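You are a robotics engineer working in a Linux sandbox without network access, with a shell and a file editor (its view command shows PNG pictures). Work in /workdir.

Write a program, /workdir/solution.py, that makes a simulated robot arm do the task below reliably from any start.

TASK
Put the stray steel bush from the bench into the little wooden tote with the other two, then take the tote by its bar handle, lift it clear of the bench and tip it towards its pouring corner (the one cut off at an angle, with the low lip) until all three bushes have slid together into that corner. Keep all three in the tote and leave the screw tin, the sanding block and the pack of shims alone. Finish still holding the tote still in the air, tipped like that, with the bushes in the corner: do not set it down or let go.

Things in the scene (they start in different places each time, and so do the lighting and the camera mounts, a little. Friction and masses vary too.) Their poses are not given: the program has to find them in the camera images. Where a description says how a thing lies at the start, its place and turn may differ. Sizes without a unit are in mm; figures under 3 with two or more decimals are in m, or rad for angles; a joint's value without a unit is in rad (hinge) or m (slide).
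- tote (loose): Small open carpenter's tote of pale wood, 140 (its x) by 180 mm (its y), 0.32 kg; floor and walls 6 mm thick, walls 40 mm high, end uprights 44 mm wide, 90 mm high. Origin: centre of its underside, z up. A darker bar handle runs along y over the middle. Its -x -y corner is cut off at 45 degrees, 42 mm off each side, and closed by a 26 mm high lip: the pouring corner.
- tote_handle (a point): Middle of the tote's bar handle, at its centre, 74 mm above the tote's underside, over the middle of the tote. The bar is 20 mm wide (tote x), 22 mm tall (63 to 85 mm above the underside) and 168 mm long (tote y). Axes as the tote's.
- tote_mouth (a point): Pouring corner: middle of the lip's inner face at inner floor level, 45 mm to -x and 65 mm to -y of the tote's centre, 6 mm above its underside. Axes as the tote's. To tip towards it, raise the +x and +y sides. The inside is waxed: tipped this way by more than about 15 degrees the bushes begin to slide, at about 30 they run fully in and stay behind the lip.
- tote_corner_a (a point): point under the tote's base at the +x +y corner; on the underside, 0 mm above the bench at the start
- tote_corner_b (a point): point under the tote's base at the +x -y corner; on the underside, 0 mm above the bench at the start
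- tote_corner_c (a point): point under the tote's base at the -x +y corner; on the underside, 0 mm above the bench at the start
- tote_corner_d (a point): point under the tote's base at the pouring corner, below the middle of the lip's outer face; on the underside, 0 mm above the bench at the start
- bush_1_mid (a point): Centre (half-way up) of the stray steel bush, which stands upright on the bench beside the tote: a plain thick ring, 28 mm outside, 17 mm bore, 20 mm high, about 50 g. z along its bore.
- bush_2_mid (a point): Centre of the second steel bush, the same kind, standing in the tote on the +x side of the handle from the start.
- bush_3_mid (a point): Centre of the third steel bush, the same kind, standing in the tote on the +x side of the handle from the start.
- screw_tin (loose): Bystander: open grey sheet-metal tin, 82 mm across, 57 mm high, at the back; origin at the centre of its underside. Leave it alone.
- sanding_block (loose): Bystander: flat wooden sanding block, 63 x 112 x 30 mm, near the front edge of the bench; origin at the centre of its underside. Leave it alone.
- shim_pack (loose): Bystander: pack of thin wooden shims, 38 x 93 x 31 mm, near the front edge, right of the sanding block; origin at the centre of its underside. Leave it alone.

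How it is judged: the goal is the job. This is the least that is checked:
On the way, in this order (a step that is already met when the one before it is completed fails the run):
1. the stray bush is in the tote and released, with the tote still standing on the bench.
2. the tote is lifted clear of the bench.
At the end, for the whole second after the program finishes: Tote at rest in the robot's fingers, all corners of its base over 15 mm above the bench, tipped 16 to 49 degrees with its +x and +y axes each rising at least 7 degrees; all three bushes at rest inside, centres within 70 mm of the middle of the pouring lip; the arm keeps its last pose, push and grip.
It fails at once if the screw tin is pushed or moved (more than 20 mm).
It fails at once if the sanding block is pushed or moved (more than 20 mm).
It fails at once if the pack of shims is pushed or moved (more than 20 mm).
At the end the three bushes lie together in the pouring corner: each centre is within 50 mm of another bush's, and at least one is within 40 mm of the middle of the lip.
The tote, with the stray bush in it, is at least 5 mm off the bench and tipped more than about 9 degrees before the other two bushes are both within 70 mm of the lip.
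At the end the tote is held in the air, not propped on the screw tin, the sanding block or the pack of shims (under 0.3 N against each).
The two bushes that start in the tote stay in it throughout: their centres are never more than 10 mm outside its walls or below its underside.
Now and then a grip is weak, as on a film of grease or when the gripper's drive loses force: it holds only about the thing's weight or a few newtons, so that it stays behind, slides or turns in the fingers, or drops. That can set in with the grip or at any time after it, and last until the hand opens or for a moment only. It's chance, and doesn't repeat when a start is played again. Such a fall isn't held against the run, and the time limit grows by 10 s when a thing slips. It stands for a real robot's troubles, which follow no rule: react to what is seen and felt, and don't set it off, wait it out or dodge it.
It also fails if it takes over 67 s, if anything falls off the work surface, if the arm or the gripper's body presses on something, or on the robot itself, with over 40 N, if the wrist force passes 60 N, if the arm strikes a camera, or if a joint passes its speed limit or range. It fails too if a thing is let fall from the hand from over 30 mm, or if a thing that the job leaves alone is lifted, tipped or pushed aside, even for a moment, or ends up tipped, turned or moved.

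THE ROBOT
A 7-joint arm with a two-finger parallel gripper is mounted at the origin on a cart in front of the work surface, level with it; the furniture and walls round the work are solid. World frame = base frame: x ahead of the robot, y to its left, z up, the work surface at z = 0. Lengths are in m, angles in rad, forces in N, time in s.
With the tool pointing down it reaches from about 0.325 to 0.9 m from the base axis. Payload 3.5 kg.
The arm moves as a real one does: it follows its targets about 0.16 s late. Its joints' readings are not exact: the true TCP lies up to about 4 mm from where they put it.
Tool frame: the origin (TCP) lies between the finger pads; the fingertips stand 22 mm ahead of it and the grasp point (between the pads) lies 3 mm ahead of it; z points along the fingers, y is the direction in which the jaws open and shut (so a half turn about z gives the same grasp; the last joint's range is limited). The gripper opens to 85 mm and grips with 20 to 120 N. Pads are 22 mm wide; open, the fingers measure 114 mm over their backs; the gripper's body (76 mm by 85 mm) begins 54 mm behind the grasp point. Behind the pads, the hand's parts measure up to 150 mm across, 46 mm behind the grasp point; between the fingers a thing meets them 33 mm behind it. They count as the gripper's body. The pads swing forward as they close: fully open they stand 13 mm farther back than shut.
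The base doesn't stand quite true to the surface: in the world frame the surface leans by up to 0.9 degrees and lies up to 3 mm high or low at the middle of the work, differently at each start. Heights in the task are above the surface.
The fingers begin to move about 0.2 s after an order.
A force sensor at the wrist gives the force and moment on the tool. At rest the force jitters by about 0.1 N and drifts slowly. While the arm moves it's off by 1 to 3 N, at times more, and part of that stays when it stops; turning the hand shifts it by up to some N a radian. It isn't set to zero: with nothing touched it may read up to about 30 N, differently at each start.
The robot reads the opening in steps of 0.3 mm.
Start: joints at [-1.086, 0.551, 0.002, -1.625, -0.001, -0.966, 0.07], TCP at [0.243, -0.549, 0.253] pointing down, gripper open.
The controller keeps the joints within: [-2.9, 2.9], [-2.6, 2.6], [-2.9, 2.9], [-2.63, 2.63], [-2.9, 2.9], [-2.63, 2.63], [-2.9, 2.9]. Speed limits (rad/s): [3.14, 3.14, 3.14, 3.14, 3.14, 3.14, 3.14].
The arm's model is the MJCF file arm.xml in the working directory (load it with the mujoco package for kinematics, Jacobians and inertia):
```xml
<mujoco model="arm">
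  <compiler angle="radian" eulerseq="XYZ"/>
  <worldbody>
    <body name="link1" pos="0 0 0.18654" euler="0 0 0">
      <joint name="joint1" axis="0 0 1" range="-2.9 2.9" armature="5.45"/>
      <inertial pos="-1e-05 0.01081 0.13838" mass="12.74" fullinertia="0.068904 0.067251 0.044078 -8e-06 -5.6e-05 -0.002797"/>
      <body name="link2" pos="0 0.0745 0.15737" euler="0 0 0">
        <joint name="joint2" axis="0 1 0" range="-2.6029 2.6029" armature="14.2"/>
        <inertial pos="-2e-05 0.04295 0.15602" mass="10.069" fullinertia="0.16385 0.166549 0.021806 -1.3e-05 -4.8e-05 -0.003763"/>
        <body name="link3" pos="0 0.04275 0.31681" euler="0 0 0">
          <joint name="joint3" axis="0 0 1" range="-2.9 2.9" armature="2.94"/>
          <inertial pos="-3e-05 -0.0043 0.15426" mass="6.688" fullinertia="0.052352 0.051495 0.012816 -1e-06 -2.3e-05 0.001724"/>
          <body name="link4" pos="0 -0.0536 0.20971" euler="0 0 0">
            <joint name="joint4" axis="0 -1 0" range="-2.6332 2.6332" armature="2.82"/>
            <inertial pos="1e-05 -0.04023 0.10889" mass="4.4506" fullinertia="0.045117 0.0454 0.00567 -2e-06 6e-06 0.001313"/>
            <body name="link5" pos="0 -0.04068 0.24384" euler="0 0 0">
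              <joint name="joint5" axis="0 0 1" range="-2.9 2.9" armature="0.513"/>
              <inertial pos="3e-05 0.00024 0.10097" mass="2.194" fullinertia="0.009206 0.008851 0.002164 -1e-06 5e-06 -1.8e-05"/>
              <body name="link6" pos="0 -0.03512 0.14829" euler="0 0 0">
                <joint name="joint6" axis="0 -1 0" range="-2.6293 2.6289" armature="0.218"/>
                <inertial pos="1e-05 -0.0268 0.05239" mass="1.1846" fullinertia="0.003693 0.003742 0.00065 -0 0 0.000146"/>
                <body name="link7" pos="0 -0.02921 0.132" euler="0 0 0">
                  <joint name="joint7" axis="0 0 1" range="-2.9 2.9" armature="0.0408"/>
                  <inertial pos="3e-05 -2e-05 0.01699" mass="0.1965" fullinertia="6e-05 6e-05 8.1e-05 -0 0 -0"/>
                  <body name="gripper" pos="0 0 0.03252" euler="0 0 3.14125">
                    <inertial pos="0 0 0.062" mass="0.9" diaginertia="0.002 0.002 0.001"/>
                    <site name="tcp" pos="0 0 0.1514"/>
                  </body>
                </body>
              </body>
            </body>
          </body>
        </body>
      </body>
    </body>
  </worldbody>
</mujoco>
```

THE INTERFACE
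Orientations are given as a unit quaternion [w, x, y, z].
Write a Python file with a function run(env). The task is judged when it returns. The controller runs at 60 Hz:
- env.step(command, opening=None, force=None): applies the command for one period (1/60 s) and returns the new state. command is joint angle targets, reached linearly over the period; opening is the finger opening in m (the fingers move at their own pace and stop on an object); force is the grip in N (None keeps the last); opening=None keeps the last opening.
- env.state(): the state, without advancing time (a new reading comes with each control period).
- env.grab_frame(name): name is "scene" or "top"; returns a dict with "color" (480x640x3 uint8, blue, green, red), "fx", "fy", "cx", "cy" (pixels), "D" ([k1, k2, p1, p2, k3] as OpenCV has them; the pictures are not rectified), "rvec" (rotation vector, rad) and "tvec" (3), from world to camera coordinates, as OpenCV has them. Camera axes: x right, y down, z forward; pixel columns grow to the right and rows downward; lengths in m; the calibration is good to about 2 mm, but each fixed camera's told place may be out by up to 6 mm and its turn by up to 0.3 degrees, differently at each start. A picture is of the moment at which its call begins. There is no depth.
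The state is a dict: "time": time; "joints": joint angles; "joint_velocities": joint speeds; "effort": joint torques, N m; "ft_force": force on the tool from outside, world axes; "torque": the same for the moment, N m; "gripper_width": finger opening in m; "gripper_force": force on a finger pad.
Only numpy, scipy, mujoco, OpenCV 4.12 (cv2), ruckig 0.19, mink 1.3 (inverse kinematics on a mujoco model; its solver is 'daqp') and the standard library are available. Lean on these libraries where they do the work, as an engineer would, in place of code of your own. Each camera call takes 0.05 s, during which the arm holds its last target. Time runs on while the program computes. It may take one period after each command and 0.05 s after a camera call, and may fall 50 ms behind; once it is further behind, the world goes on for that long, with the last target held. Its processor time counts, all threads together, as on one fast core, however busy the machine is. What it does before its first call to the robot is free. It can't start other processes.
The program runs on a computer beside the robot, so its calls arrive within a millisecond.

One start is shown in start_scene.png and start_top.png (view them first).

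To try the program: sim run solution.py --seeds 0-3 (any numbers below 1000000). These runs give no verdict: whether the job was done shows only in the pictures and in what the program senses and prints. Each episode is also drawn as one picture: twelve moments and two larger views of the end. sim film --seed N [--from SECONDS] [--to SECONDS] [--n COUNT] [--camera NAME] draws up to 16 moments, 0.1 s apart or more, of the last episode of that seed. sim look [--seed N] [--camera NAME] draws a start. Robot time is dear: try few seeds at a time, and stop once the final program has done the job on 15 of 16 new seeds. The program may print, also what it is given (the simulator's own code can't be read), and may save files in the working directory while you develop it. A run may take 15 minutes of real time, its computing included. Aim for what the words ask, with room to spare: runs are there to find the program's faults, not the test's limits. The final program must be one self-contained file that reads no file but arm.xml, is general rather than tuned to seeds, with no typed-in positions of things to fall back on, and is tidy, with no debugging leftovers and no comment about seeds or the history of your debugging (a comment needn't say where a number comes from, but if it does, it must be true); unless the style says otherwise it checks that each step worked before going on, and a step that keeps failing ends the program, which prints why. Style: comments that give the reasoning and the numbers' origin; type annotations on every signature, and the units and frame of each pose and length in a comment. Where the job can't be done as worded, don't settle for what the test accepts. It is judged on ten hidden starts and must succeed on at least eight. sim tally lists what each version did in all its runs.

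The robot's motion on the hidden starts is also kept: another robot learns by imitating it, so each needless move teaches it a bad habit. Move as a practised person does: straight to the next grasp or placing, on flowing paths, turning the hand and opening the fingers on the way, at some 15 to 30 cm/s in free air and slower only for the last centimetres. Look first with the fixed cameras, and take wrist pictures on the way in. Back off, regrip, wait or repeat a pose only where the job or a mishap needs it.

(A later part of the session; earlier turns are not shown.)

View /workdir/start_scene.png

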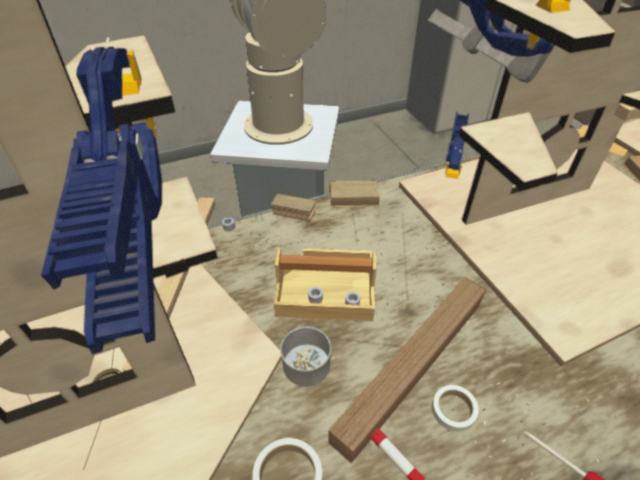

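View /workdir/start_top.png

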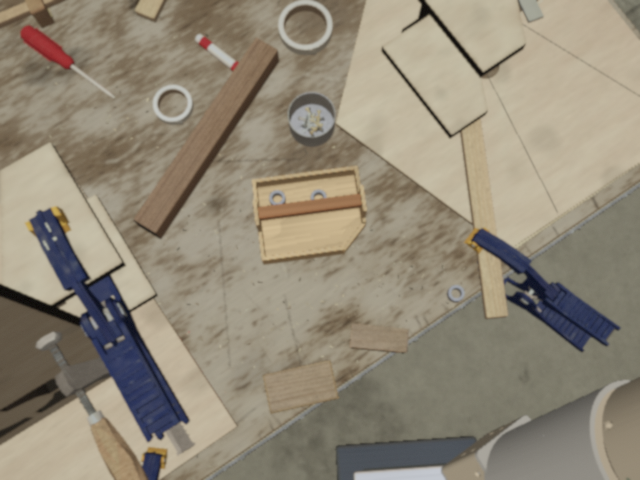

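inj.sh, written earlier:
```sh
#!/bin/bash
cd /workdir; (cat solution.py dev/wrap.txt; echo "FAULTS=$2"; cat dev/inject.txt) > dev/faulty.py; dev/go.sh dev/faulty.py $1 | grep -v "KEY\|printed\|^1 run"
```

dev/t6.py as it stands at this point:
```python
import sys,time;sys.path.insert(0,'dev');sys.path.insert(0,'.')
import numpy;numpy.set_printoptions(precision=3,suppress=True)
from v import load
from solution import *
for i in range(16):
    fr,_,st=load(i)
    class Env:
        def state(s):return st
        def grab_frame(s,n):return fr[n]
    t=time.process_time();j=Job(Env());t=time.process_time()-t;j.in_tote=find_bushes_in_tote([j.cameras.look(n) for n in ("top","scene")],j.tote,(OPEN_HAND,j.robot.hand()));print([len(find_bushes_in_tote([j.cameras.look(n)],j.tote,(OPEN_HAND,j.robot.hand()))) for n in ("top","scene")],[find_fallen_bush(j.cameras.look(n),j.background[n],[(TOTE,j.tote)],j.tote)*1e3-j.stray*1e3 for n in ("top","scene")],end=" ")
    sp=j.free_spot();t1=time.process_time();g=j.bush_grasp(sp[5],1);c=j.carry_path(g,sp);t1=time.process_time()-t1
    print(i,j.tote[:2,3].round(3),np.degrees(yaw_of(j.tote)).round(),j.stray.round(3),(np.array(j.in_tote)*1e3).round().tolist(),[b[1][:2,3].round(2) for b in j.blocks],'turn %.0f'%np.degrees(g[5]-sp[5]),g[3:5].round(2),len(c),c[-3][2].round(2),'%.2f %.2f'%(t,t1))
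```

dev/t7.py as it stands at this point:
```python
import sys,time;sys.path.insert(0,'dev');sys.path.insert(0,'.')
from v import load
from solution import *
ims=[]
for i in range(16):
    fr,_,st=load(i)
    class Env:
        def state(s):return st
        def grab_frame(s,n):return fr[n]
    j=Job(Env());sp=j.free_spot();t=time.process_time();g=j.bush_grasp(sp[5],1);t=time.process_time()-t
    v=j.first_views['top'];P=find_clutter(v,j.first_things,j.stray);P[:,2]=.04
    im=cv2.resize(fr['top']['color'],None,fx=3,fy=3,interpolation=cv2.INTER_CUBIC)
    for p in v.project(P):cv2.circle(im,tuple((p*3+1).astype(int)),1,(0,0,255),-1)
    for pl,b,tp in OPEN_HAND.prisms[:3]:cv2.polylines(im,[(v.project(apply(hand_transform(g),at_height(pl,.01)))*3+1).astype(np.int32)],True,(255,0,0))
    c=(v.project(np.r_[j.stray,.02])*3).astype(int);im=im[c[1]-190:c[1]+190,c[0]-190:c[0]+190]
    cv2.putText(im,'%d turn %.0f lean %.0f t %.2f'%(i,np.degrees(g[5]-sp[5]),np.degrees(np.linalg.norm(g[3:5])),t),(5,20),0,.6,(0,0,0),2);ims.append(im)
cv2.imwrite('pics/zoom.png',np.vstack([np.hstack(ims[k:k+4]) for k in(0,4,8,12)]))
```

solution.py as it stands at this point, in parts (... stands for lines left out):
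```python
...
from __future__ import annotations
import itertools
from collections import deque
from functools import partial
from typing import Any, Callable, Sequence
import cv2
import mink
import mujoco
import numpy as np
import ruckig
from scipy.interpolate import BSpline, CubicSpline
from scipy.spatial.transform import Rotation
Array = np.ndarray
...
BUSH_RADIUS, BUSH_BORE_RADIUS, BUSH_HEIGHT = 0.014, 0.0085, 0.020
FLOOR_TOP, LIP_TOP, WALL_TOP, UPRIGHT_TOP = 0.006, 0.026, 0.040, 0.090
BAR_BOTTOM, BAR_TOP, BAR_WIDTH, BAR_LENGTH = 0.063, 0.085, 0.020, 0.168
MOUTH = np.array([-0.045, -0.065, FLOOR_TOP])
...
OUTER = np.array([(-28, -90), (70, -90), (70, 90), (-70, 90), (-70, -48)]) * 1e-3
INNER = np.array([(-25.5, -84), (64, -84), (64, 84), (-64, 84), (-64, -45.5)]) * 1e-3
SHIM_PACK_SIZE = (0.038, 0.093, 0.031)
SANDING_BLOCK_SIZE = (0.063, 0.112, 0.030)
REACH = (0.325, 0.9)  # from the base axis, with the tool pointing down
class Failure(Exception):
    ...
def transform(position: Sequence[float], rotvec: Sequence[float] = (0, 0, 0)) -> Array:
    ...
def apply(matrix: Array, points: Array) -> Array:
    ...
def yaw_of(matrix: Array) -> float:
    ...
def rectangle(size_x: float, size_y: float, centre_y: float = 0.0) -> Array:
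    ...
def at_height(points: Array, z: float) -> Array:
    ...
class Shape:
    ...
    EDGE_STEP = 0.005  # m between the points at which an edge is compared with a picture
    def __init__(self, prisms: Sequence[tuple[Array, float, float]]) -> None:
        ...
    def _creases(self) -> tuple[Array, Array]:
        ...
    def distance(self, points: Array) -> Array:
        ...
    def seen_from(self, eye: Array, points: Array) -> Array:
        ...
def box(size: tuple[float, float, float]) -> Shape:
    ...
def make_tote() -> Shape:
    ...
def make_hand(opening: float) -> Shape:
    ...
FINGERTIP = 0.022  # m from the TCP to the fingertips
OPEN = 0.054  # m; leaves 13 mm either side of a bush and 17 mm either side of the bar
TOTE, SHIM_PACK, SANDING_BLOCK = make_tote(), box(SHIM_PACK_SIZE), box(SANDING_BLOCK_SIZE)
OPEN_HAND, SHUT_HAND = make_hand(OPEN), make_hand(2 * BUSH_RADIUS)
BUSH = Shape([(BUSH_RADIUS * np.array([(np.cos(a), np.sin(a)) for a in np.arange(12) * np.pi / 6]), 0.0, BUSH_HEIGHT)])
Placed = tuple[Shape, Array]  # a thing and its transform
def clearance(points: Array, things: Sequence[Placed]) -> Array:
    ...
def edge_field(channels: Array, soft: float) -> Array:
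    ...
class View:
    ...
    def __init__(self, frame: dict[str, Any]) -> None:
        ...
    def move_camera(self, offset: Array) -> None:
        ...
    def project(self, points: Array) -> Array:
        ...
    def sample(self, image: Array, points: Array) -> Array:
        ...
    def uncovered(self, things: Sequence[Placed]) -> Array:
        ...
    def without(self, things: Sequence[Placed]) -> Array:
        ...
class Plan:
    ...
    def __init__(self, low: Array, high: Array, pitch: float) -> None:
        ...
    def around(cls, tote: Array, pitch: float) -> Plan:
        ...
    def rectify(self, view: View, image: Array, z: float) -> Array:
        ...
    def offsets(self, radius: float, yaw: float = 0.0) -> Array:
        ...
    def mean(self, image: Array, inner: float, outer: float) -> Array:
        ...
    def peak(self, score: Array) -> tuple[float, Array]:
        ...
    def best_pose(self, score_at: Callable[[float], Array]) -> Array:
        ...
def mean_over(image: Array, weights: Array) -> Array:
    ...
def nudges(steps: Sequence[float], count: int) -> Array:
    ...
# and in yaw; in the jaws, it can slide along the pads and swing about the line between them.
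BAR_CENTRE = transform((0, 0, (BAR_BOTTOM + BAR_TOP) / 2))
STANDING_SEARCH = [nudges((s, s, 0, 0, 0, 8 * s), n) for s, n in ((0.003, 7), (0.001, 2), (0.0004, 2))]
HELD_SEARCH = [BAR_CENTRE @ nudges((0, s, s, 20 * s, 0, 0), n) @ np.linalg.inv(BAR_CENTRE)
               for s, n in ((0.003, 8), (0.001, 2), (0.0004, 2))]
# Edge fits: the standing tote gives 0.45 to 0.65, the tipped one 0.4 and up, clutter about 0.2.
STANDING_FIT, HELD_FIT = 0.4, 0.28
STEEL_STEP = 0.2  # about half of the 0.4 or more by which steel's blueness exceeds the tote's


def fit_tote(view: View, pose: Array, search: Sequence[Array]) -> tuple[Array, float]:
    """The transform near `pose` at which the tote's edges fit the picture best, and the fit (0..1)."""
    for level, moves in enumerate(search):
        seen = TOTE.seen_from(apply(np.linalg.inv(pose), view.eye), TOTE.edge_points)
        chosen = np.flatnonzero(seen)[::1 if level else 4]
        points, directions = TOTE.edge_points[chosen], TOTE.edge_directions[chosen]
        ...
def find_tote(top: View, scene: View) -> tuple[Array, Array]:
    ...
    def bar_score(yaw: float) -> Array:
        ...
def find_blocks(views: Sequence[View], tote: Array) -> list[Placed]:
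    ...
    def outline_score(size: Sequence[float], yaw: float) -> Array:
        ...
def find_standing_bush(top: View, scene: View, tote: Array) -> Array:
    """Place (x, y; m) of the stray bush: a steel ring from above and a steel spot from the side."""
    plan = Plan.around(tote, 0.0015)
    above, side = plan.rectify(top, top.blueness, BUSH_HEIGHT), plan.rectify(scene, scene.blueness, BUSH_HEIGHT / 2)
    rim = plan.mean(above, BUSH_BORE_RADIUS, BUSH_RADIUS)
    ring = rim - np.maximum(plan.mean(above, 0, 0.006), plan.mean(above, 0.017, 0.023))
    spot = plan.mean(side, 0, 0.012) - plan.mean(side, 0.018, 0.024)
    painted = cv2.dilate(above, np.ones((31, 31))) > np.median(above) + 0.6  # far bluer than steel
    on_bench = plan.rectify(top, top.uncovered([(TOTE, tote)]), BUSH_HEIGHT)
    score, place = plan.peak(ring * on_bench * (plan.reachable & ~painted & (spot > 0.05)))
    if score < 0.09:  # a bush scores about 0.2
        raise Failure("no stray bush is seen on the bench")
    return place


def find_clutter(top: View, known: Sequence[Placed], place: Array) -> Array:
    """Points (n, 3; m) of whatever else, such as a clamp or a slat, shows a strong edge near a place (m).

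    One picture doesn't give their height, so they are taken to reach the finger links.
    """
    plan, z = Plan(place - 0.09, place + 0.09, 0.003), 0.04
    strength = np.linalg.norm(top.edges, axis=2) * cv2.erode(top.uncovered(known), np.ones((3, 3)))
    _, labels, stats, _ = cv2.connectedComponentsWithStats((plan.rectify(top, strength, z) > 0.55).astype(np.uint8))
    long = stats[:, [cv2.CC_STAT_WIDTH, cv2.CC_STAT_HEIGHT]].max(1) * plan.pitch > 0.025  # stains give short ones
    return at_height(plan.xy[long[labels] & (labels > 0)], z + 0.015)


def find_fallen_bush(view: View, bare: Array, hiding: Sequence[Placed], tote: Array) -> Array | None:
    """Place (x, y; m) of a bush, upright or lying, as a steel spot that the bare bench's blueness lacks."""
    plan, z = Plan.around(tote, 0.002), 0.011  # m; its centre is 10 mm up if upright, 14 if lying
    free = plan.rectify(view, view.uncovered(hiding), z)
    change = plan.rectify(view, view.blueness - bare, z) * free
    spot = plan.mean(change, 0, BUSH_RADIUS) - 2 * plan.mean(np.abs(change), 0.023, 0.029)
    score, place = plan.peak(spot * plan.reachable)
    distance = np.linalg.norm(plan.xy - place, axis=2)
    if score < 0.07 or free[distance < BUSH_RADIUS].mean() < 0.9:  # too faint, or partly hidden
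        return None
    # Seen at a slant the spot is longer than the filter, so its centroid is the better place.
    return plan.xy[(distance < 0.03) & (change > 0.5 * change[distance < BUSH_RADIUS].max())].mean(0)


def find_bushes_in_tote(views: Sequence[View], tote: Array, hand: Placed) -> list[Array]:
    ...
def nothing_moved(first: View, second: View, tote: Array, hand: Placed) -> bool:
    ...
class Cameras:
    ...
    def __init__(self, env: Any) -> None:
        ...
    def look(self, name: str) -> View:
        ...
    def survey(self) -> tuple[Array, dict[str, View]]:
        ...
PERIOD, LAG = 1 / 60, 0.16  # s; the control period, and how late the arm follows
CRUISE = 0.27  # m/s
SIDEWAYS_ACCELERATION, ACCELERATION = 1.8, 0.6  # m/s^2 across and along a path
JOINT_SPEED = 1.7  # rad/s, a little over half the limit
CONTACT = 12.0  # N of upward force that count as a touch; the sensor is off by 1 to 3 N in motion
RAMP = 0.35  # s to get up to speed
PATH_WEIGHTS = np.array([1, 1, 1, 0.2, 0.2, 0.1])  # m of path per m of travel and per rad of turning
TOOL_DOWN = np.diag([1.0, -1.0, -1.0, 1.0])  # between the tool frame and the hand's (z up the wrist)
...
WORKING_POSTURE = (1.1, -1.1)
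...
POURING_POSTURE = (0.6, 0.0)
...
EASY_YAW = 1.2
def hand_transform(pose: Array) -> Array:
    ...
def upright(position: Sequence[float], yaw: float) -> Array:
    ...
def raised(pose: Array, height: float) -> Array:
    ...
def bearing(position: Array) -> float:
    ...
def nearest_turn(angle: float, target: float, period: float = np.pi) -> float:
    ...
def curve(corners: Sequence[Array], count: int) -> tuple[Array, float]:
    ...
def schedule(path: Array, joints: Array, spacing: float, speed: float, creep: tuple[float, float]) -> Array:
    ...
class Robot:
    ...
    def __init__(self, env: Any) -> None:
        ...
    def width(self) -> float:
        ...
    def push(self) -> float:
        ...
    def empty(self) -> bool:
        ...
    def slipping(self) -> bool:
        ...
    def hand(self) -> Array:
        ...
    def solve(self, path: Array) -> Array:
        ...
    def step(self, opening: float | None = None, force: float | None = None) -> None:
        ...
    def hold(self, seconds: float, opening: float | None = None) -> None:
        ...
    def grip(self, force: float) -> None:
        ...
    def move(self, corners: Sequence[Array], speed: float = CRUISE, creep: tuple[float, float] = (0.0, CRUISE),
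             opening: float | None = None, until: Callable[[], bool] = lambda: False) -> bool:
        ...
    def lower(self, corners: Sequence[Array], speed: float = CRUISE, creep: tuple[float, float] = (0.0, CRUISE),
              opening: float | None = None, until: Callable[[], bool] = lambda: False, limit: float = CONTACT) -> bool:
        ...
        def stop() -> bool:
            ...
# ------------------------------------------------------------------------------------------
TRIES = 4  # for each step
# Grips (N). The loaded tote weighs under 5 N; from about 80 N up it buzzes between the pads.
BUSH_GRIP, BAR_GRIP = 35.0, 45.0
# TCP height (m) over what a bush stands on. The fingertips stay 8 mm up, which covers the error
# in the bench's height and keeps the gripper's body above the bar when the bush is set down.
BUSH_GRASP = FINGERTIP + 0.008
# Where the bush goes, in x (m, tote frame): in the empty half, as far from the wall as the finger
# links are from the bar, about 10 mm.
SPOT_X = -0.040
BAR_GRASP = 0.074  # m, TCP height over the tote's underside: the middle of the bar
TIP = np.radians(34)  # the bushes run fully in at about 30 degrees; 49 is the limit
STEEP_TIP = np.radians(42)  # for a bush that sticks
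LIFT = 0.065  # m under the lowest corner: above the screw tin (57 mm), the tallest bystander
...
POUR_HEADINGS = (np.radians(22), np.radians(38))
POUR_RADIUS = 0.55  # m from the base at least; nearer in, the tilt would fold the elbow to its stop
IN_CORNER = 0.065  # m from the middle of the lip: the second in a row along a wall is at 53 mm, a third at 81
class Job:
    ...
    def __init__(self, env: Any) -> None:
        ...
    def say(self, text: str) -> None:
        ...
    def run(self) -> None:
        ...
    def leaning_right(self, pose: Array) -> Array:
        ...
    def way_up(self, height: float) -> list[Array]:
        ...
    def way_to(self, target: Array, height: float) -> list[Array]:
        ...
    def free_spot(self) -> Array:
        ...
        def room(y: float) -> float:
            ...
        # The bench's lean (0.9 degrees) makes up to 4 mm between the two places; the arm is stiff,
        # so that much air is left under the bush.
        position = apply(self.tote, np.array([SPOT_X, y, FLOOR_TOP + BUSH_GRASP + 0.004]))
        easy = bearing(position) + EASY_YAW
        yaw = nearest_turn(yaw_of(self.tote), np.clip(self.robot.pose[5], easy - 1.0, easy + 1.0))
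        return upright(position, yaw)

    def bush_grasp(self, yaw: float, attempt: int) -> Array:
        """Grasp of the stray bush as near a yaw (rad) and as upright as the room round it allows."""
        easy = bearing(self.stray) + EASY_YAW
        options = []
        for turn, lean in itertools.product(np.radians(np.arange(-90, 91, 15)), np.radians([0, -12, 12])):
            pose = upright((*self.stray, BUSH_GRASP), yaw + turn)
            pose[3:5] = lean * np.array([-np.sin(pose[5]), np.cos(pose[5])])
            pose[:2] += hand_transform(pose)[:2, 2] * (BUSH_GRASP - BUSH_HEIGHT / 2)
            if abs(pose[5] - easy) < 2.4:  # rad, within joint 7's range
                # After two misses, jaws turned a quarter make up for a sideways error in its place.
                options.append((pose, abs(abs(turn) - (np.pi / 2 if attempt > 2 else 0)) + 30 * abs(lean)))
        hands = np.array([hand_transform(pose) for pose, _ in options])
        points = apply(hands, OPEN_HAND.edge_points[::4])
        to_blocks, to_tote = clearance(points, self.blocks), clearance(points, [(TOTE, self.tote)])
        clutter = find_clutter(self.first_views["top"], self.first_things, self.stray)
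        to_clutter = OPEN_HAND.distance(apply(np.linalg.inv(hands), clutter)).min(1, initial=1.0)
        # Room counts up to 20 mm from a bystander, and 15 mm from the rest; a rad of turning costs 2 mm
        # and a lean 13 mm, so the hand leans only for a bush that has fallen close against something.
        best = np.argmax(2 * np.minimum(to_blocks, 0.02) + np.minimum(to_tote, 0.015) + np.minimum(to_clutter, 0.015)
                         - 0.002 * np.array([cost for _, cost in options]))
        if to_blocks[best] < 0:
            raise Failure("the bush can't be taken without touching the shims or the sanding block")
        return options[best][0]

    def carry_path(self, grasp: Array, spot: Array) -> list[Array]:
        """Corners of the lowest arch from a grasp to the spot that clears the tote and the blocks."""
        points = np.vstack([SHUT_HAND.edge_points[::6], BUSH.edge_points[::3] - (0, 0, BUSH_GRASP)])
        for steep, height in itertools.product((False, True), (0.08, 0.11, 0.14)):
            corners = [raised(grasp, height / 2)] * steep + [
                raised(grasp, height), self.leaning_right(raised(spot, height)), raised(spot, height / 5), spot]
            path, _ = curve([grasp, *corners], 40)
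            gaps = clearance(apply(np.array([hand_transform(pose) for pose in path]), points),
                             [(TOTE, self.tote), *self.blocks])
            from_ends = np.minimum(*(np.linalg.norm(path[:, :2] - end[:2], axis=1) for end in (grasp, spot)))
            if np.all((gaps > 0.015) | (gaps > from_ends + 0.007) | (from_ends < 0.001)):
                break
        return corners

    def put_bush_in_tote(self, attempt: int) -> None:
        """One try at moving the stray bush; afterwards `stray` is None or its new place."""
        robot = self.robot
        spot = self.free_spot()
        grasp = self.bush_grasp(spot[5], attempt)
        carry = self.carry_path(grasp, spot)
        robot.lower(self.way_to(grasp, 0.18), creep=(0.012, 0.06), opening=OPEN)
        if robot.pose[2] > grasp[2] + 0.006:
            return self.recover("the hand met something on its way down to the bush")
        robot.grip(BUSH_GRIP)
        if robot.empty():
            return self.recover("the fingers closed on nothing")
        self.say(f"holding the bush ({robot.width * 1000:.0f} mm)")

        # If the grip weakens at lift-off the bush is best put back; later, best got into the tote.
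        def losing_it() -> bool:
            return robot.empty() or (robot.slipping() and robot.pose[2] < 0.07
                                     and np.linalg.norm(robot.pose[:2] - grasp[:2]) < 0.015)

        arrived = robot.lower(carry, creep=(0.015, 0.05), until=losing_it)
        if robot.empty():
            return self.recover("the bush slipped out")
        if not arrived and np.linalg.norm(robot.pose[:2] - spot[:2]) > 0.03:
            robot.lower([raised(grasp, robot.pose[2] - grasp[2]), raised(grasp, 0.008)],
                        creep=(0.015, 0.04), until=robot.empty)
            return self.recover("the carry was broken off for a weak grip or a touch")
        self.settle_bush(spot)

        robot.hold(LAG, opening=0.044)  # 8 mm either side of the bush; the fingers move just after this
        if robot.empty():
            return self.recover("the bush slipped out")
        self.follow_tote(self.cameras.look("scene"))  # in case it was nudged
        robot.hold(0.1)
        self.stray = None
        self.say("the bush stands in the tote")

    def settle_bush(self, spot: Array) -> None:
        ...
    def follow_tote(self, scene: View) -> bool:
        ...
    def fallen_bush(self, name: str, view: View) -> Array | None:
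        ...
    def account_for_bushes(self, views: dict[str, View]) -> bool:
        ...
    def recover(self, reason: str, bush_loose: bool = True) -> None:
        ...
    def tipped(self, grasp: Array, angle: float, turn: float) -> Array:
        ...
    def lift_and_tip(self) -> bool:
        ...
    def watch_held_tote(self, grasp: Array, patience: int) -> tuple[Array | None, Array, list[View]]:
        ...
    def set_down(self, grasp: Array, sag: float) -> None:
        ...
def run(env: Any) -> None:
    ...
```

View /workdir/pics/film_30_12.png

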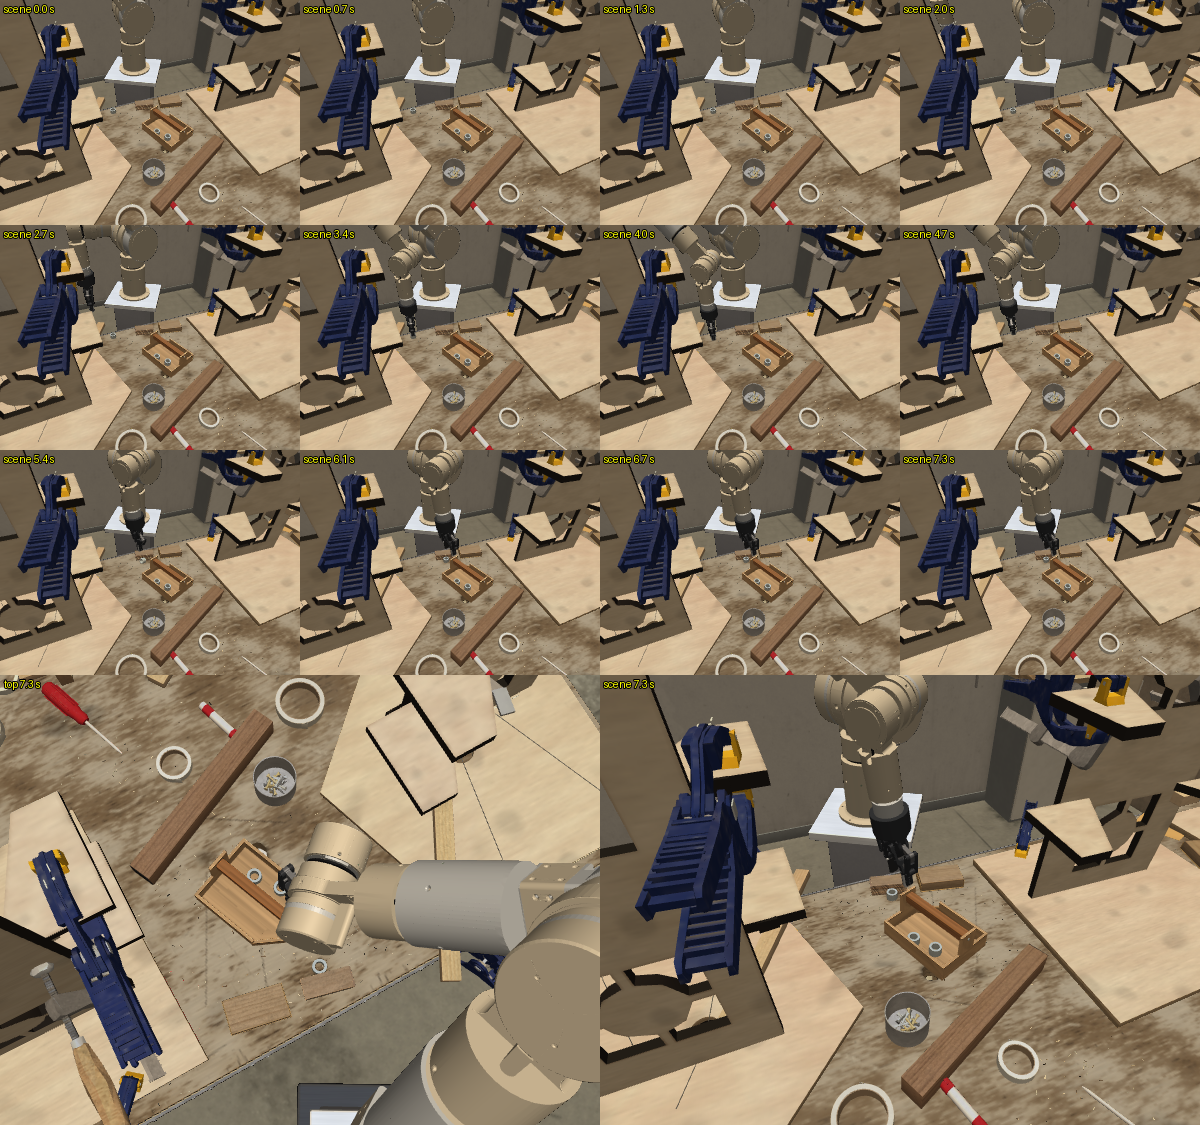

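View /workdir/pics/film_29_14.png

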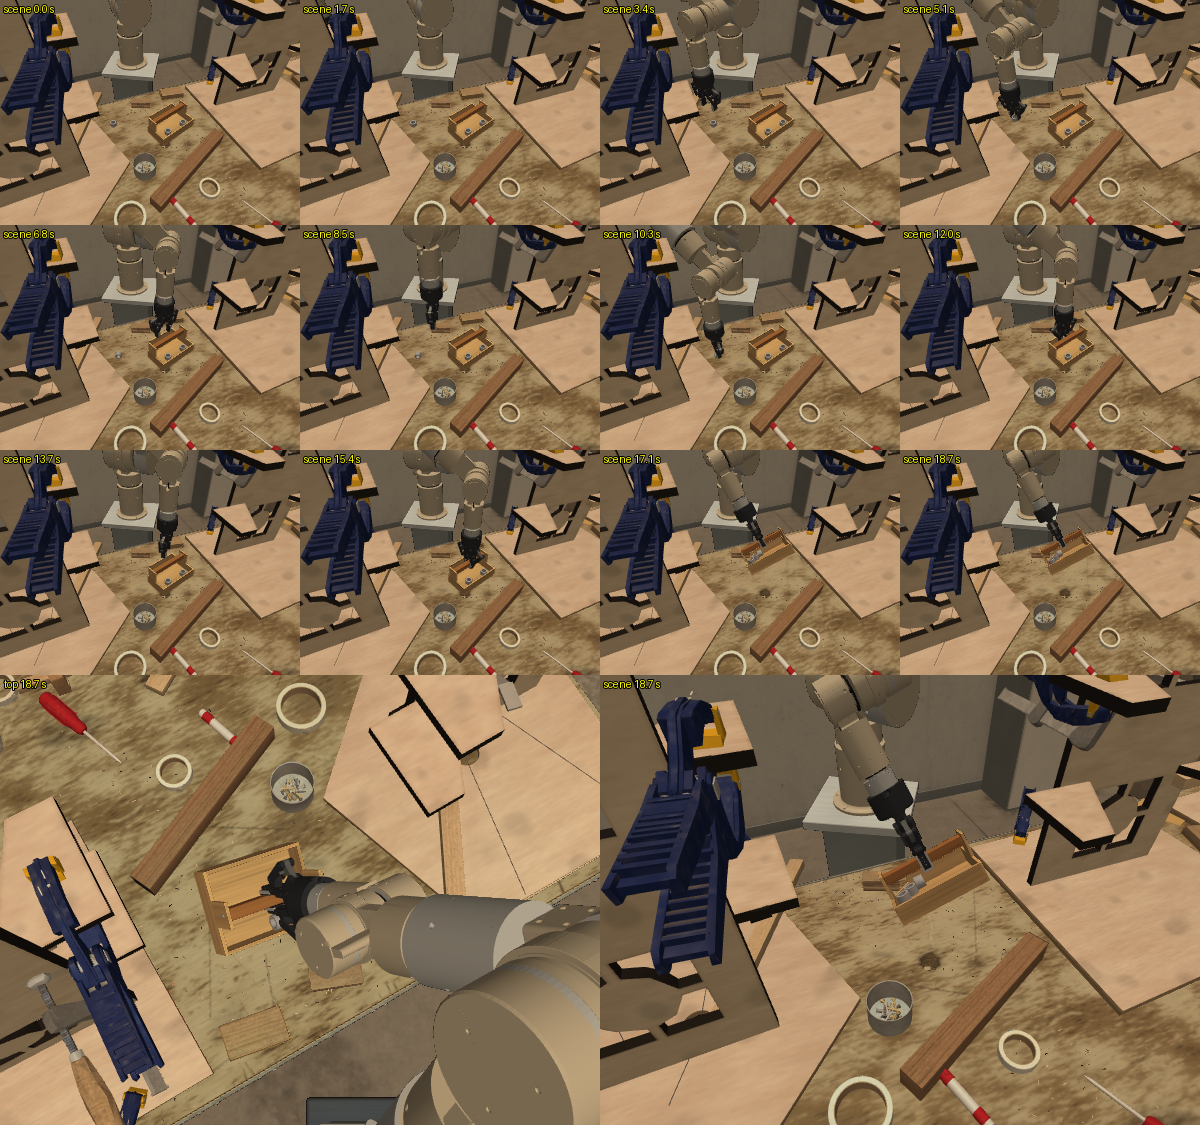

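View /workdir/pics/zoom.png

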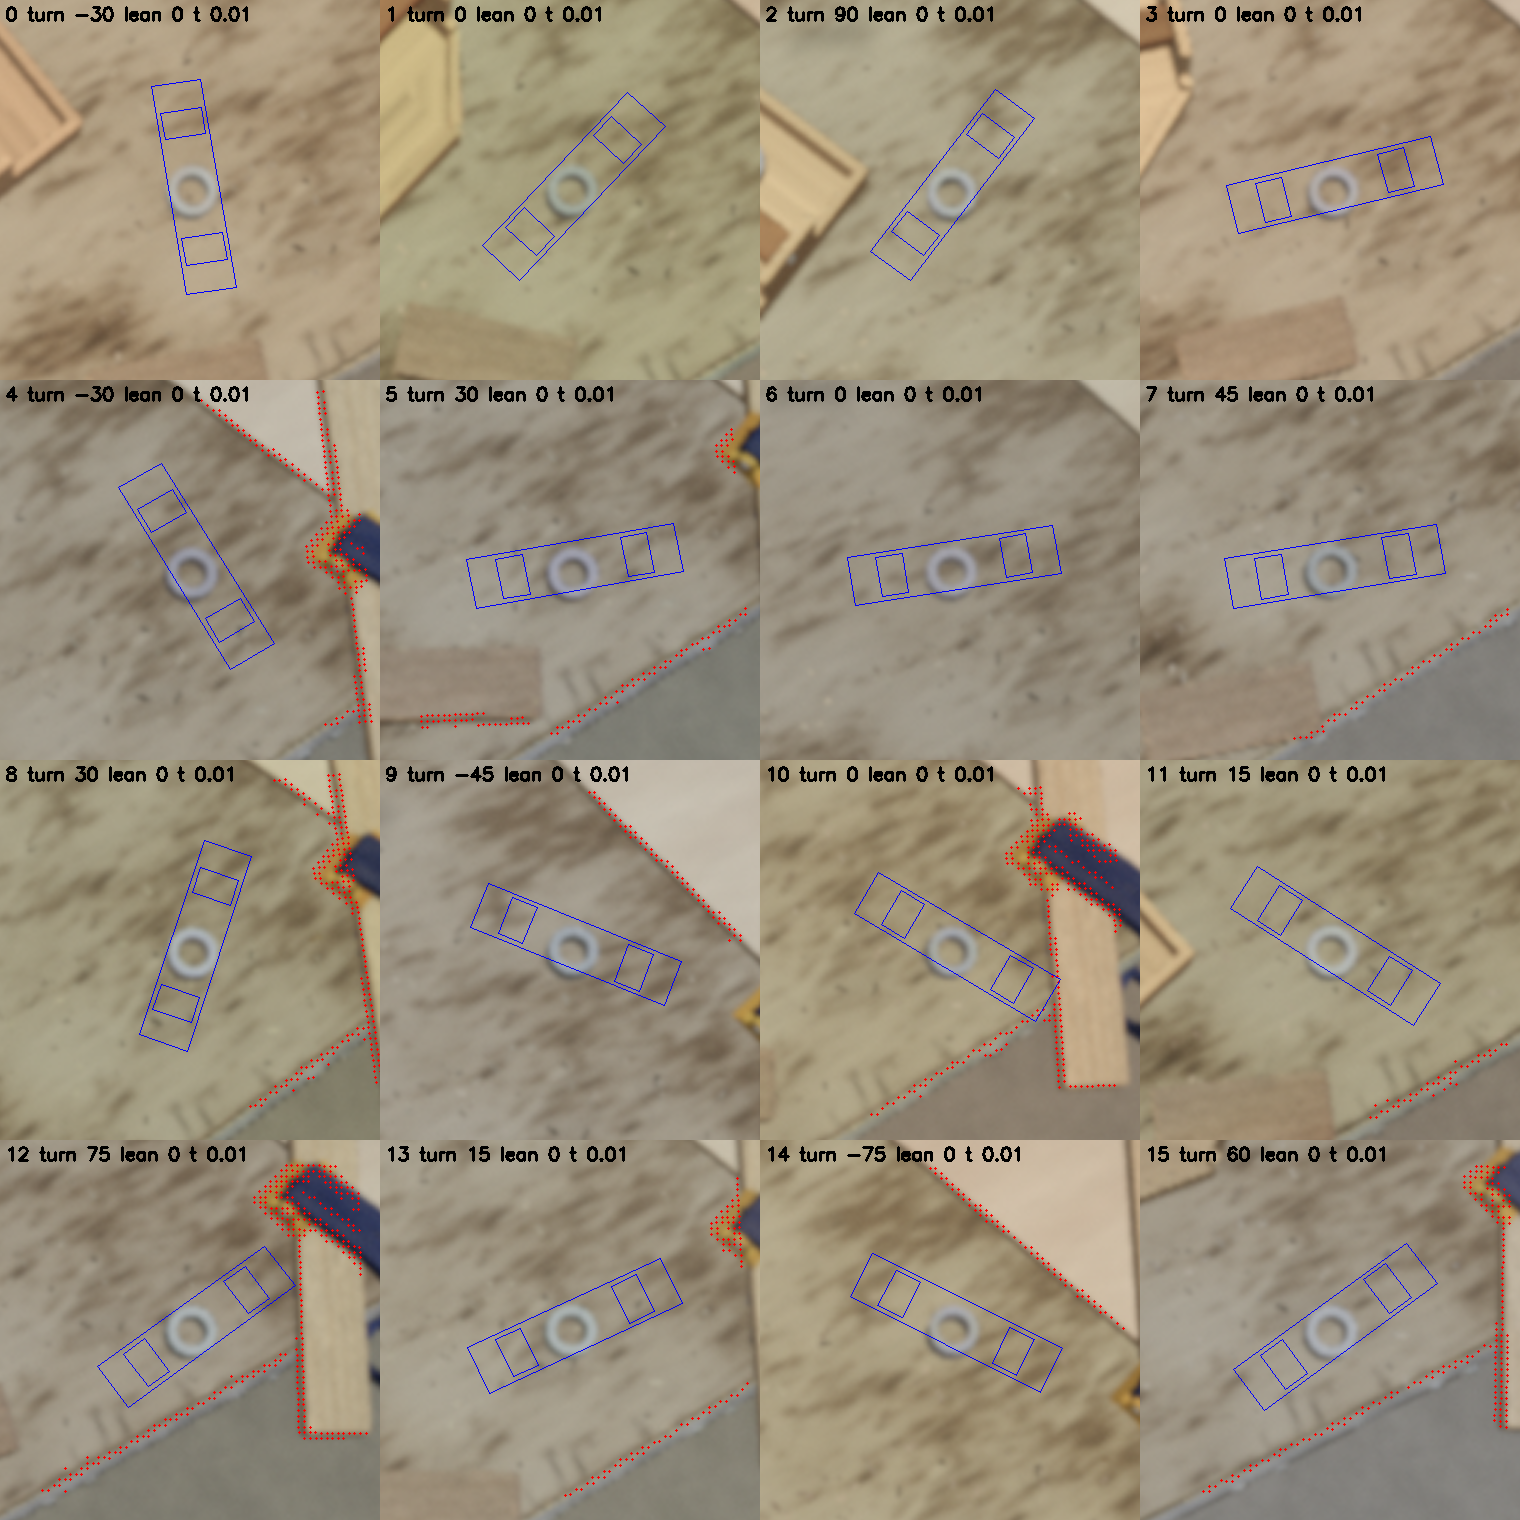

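```bash
cd /workdir; python - <<'E'
s=open('solution.py').read()
def rep(a,b):
    global s
    assert s.count(a)==1,a
    s=s.replace(a,b)
def between(a,b,new):
    global s
    i=s.index(a);j=s.index(b,i);s=s[:i]+new+s[j:]
between("def find_clutter","def find_fallen_bush",'''def find_clutter(top: View, known: Sequence[Placed], place: Array) -> Array:
    """Points (n, 3; m) on whatever else stands near a place (x, y; m).

    One picture doesn't give heights. A long edge is taken for a board or a slat, which only the
    fingers can meet, and bright paint for a clamp, which reaches the links above them.
    """
    plan, z = Plan(place - 0.09, place + 0.09, 0.003), 0.04
    free = plan.rectify(top, cv2.erode(top.uncovered(known), np.ones((3, 3))), z) > 0.99
    edges = (plan.rectify(top, np.linalg.norm(top.edges, axis=2), z) > 0.55) & free
    _, labels, stats, _ = cv2.connectedComponentsWithStats(edges.astype(np.uint8))
    long = stats[:, [cv2.CC_STAT_WIDTH, cv2.CC_STAT_HEIGHT]].max(1) * plan.pitch > 0.025  # stains give short ones
    blueness = plan.rectify(top, top.blueness, z)
    painted = (np.abs(blueness - np.median(blueness)) > PAINT_STEP) & free
    return np.vstack([at_height(plan.xy[long[labels] & edges], 0.025), at_height(plan.xy[painted], 0.065)])


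''')
rep("np.median(above) + 0.6  # far bluer than steel","np.median(above) + PAINT_STEP")
rep("exceeds the tote's\n","exceeds the tote's\nPAINT_STEP = 0.6  # blue and yellow paint differ from the bench by more than this, steel by about half\n")
between("    def bush_grasp(","    def carry_path",'''    def bush_grasp(self, yaw: float, attempt: int) -> tuple[Array, float]:
        """Grasp of the stray bush as near a yaw (rad) as the room round it allows, and that room (m).

        For a bush that has fallen against something, the hand can also shift along the pads or lean.
        """
        easy = bearing(self.stray) + EASY_YAW
        # After two misses, jaws turned a quarter make up for an error along the pads.
        wanted = np.pi / 2 if attempt > 2 else 0.0
        poses, costs = [], []  # a cost is the room (m) that an option has to gain to be worth it
        for turn, (shift, lean) in itertools.product(np.radians(np.arange(-90, 91, 15)), GRASP_VARIANTS):
            if abs(yaw + turn - easy) < 2.4:  # rad, within joint 7's range
                pose = upright((*self.stray, BUSH_GRASP), yaw + turn)
                along_pads = np.array([np.cos(pose[5]), np.sin(pose[5])])
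                pose[:2] += along_pads * (shift + np.tan(lean) * (BUSH_GRASP - BUSH_HEIGHT / 2))
                pose[3:5] = -lean * along_pads[1], lean * along_pads[0]
                poses.append(pose)
                costs.append(0.002 * abs(abs(turn) - wanted) + 1.5 * abs(shift) + 0.03 * abs(lean))
        hands = np.array([hand_transform(pose) for pose in poses])
        points = apply(hands, OPEN_HAND.edge_points[OPEN_HAND.edge_points[:, 2] < 0.06][::3])
        to_blocks, to_tote = clearance(points, self.blocks), clearance(points, [(TOTE, self.tote)])
        clutter = find_clutter(self.first_views["top"], self.first_things, self.stray)
        to_clutter = OPEN_HAND.distance(apply(np.linalg.inv(hands), clutter)).min(1, initial=1.0)
        # Room beyond 15 mm gains nothing; room from a bystander counts double.
        best = np.argmax(np.minimum([to_blocks, to_tote, to_clutter], 0.015).T @ (2, 1, 1) - costs)
        if to_blocks[best] < -0.003:
            raise Failure("the bush can't be taken without touching the shims or the sanding block")
        return poses[best], min(to_blocks[best], to_tote[best])

''')
rep("# Where the bush goes,","""# Ways to take a bush, as (shift along the pads in m, lean about the jaws' line in rad).
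GRASP_VARIANTS = ((0.0, 0.0), (0.006, 0.0), (-0.006, 0.0), (0.006, 0.2), (-0.006, -0.2))
# Where the bush goes,""")
rep("grasp = self.bush_grasp(","grasp, room = self.bush_grasp(")
rep("""        robot.lower(self.way_to(grasp, 0.18), creep=(0.012, 0.06), opening=OPEN)
""","""        # With less room than the cameras' error, come down slowly enough to stop on a touch.
        robot.lower(self.way_to(grasp, 0.18), creep=(0.012, 0.06) if room > 0.008 else (0.04, 0.015), opening=OPEN)
""")
open('solution.py','w').write(s)
E
sed -i 's/g=j.bush_grasp(sp\[5\],1)/g,room=j.bush_grasp(sp[5],1)/' dev/t6.py dev/t7.py; sed -i "s/t %.2f'%(i,/t %.2f s %.0f'%(i,/; s/(g\[3:5\])),t),/(g[3:5])),t,1e3*np.linalg.norm(g[:2]-j.stray)),/" dev/t7.py
OMP_NUM_THREADS=1 python dev/t7.py; dev/inj.sh 12 "[('holding the bush',0.6,'open',.15),('holding the bar',1.9,'open',.2)]"
```

View /workdir/pics/zoom.png

```text
seed 12: ran (28.65 s, 0.98 s of it while the program computed)
  peaks (forces smoothed over 0.04 s; joint_speed as a share of its limit): {'wrist_N': 11.51, 'joint_speed': 0.55}
    tote [0.526 0.265] -39.0 bush [ 0.435 -0.011] in [] off {'top': array([ 0.9, -2.2]), 'scene': array([-1.5,  1.8])}
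      4.4 s  holding the bush (27 mm)
          inject open 4.97
      5.6 s  the bush slipped out
      8.4 s  holding the bush (19 mm)
     11.0 s  the bush stands in the tote
     13.4 s  holding the bar (20 mm)
          inject open 15.27
     16.0 s  the tote slipped out
     16.0 s  the tote fell
     16.4 s  moving aside for the top camera
     18.5 s  no bush is seen on the bench, so the third is taken to be hidden in the tote
     22.2 s  holding the bar (20 mm)
     22.9 s  the grip is weak (sag 7 mm, swing 1 degrees)
     23.6 s  the tote is on the bench; gripping afresh
     25.0 s  holding the bar (20 mm)
     27.4 s  tipped 33 degrees (sag 2 mm); bushes seen [25, 27] mm from the lip
seed 12 drawn, picture: /workdir/pics/film_31_12.png
```

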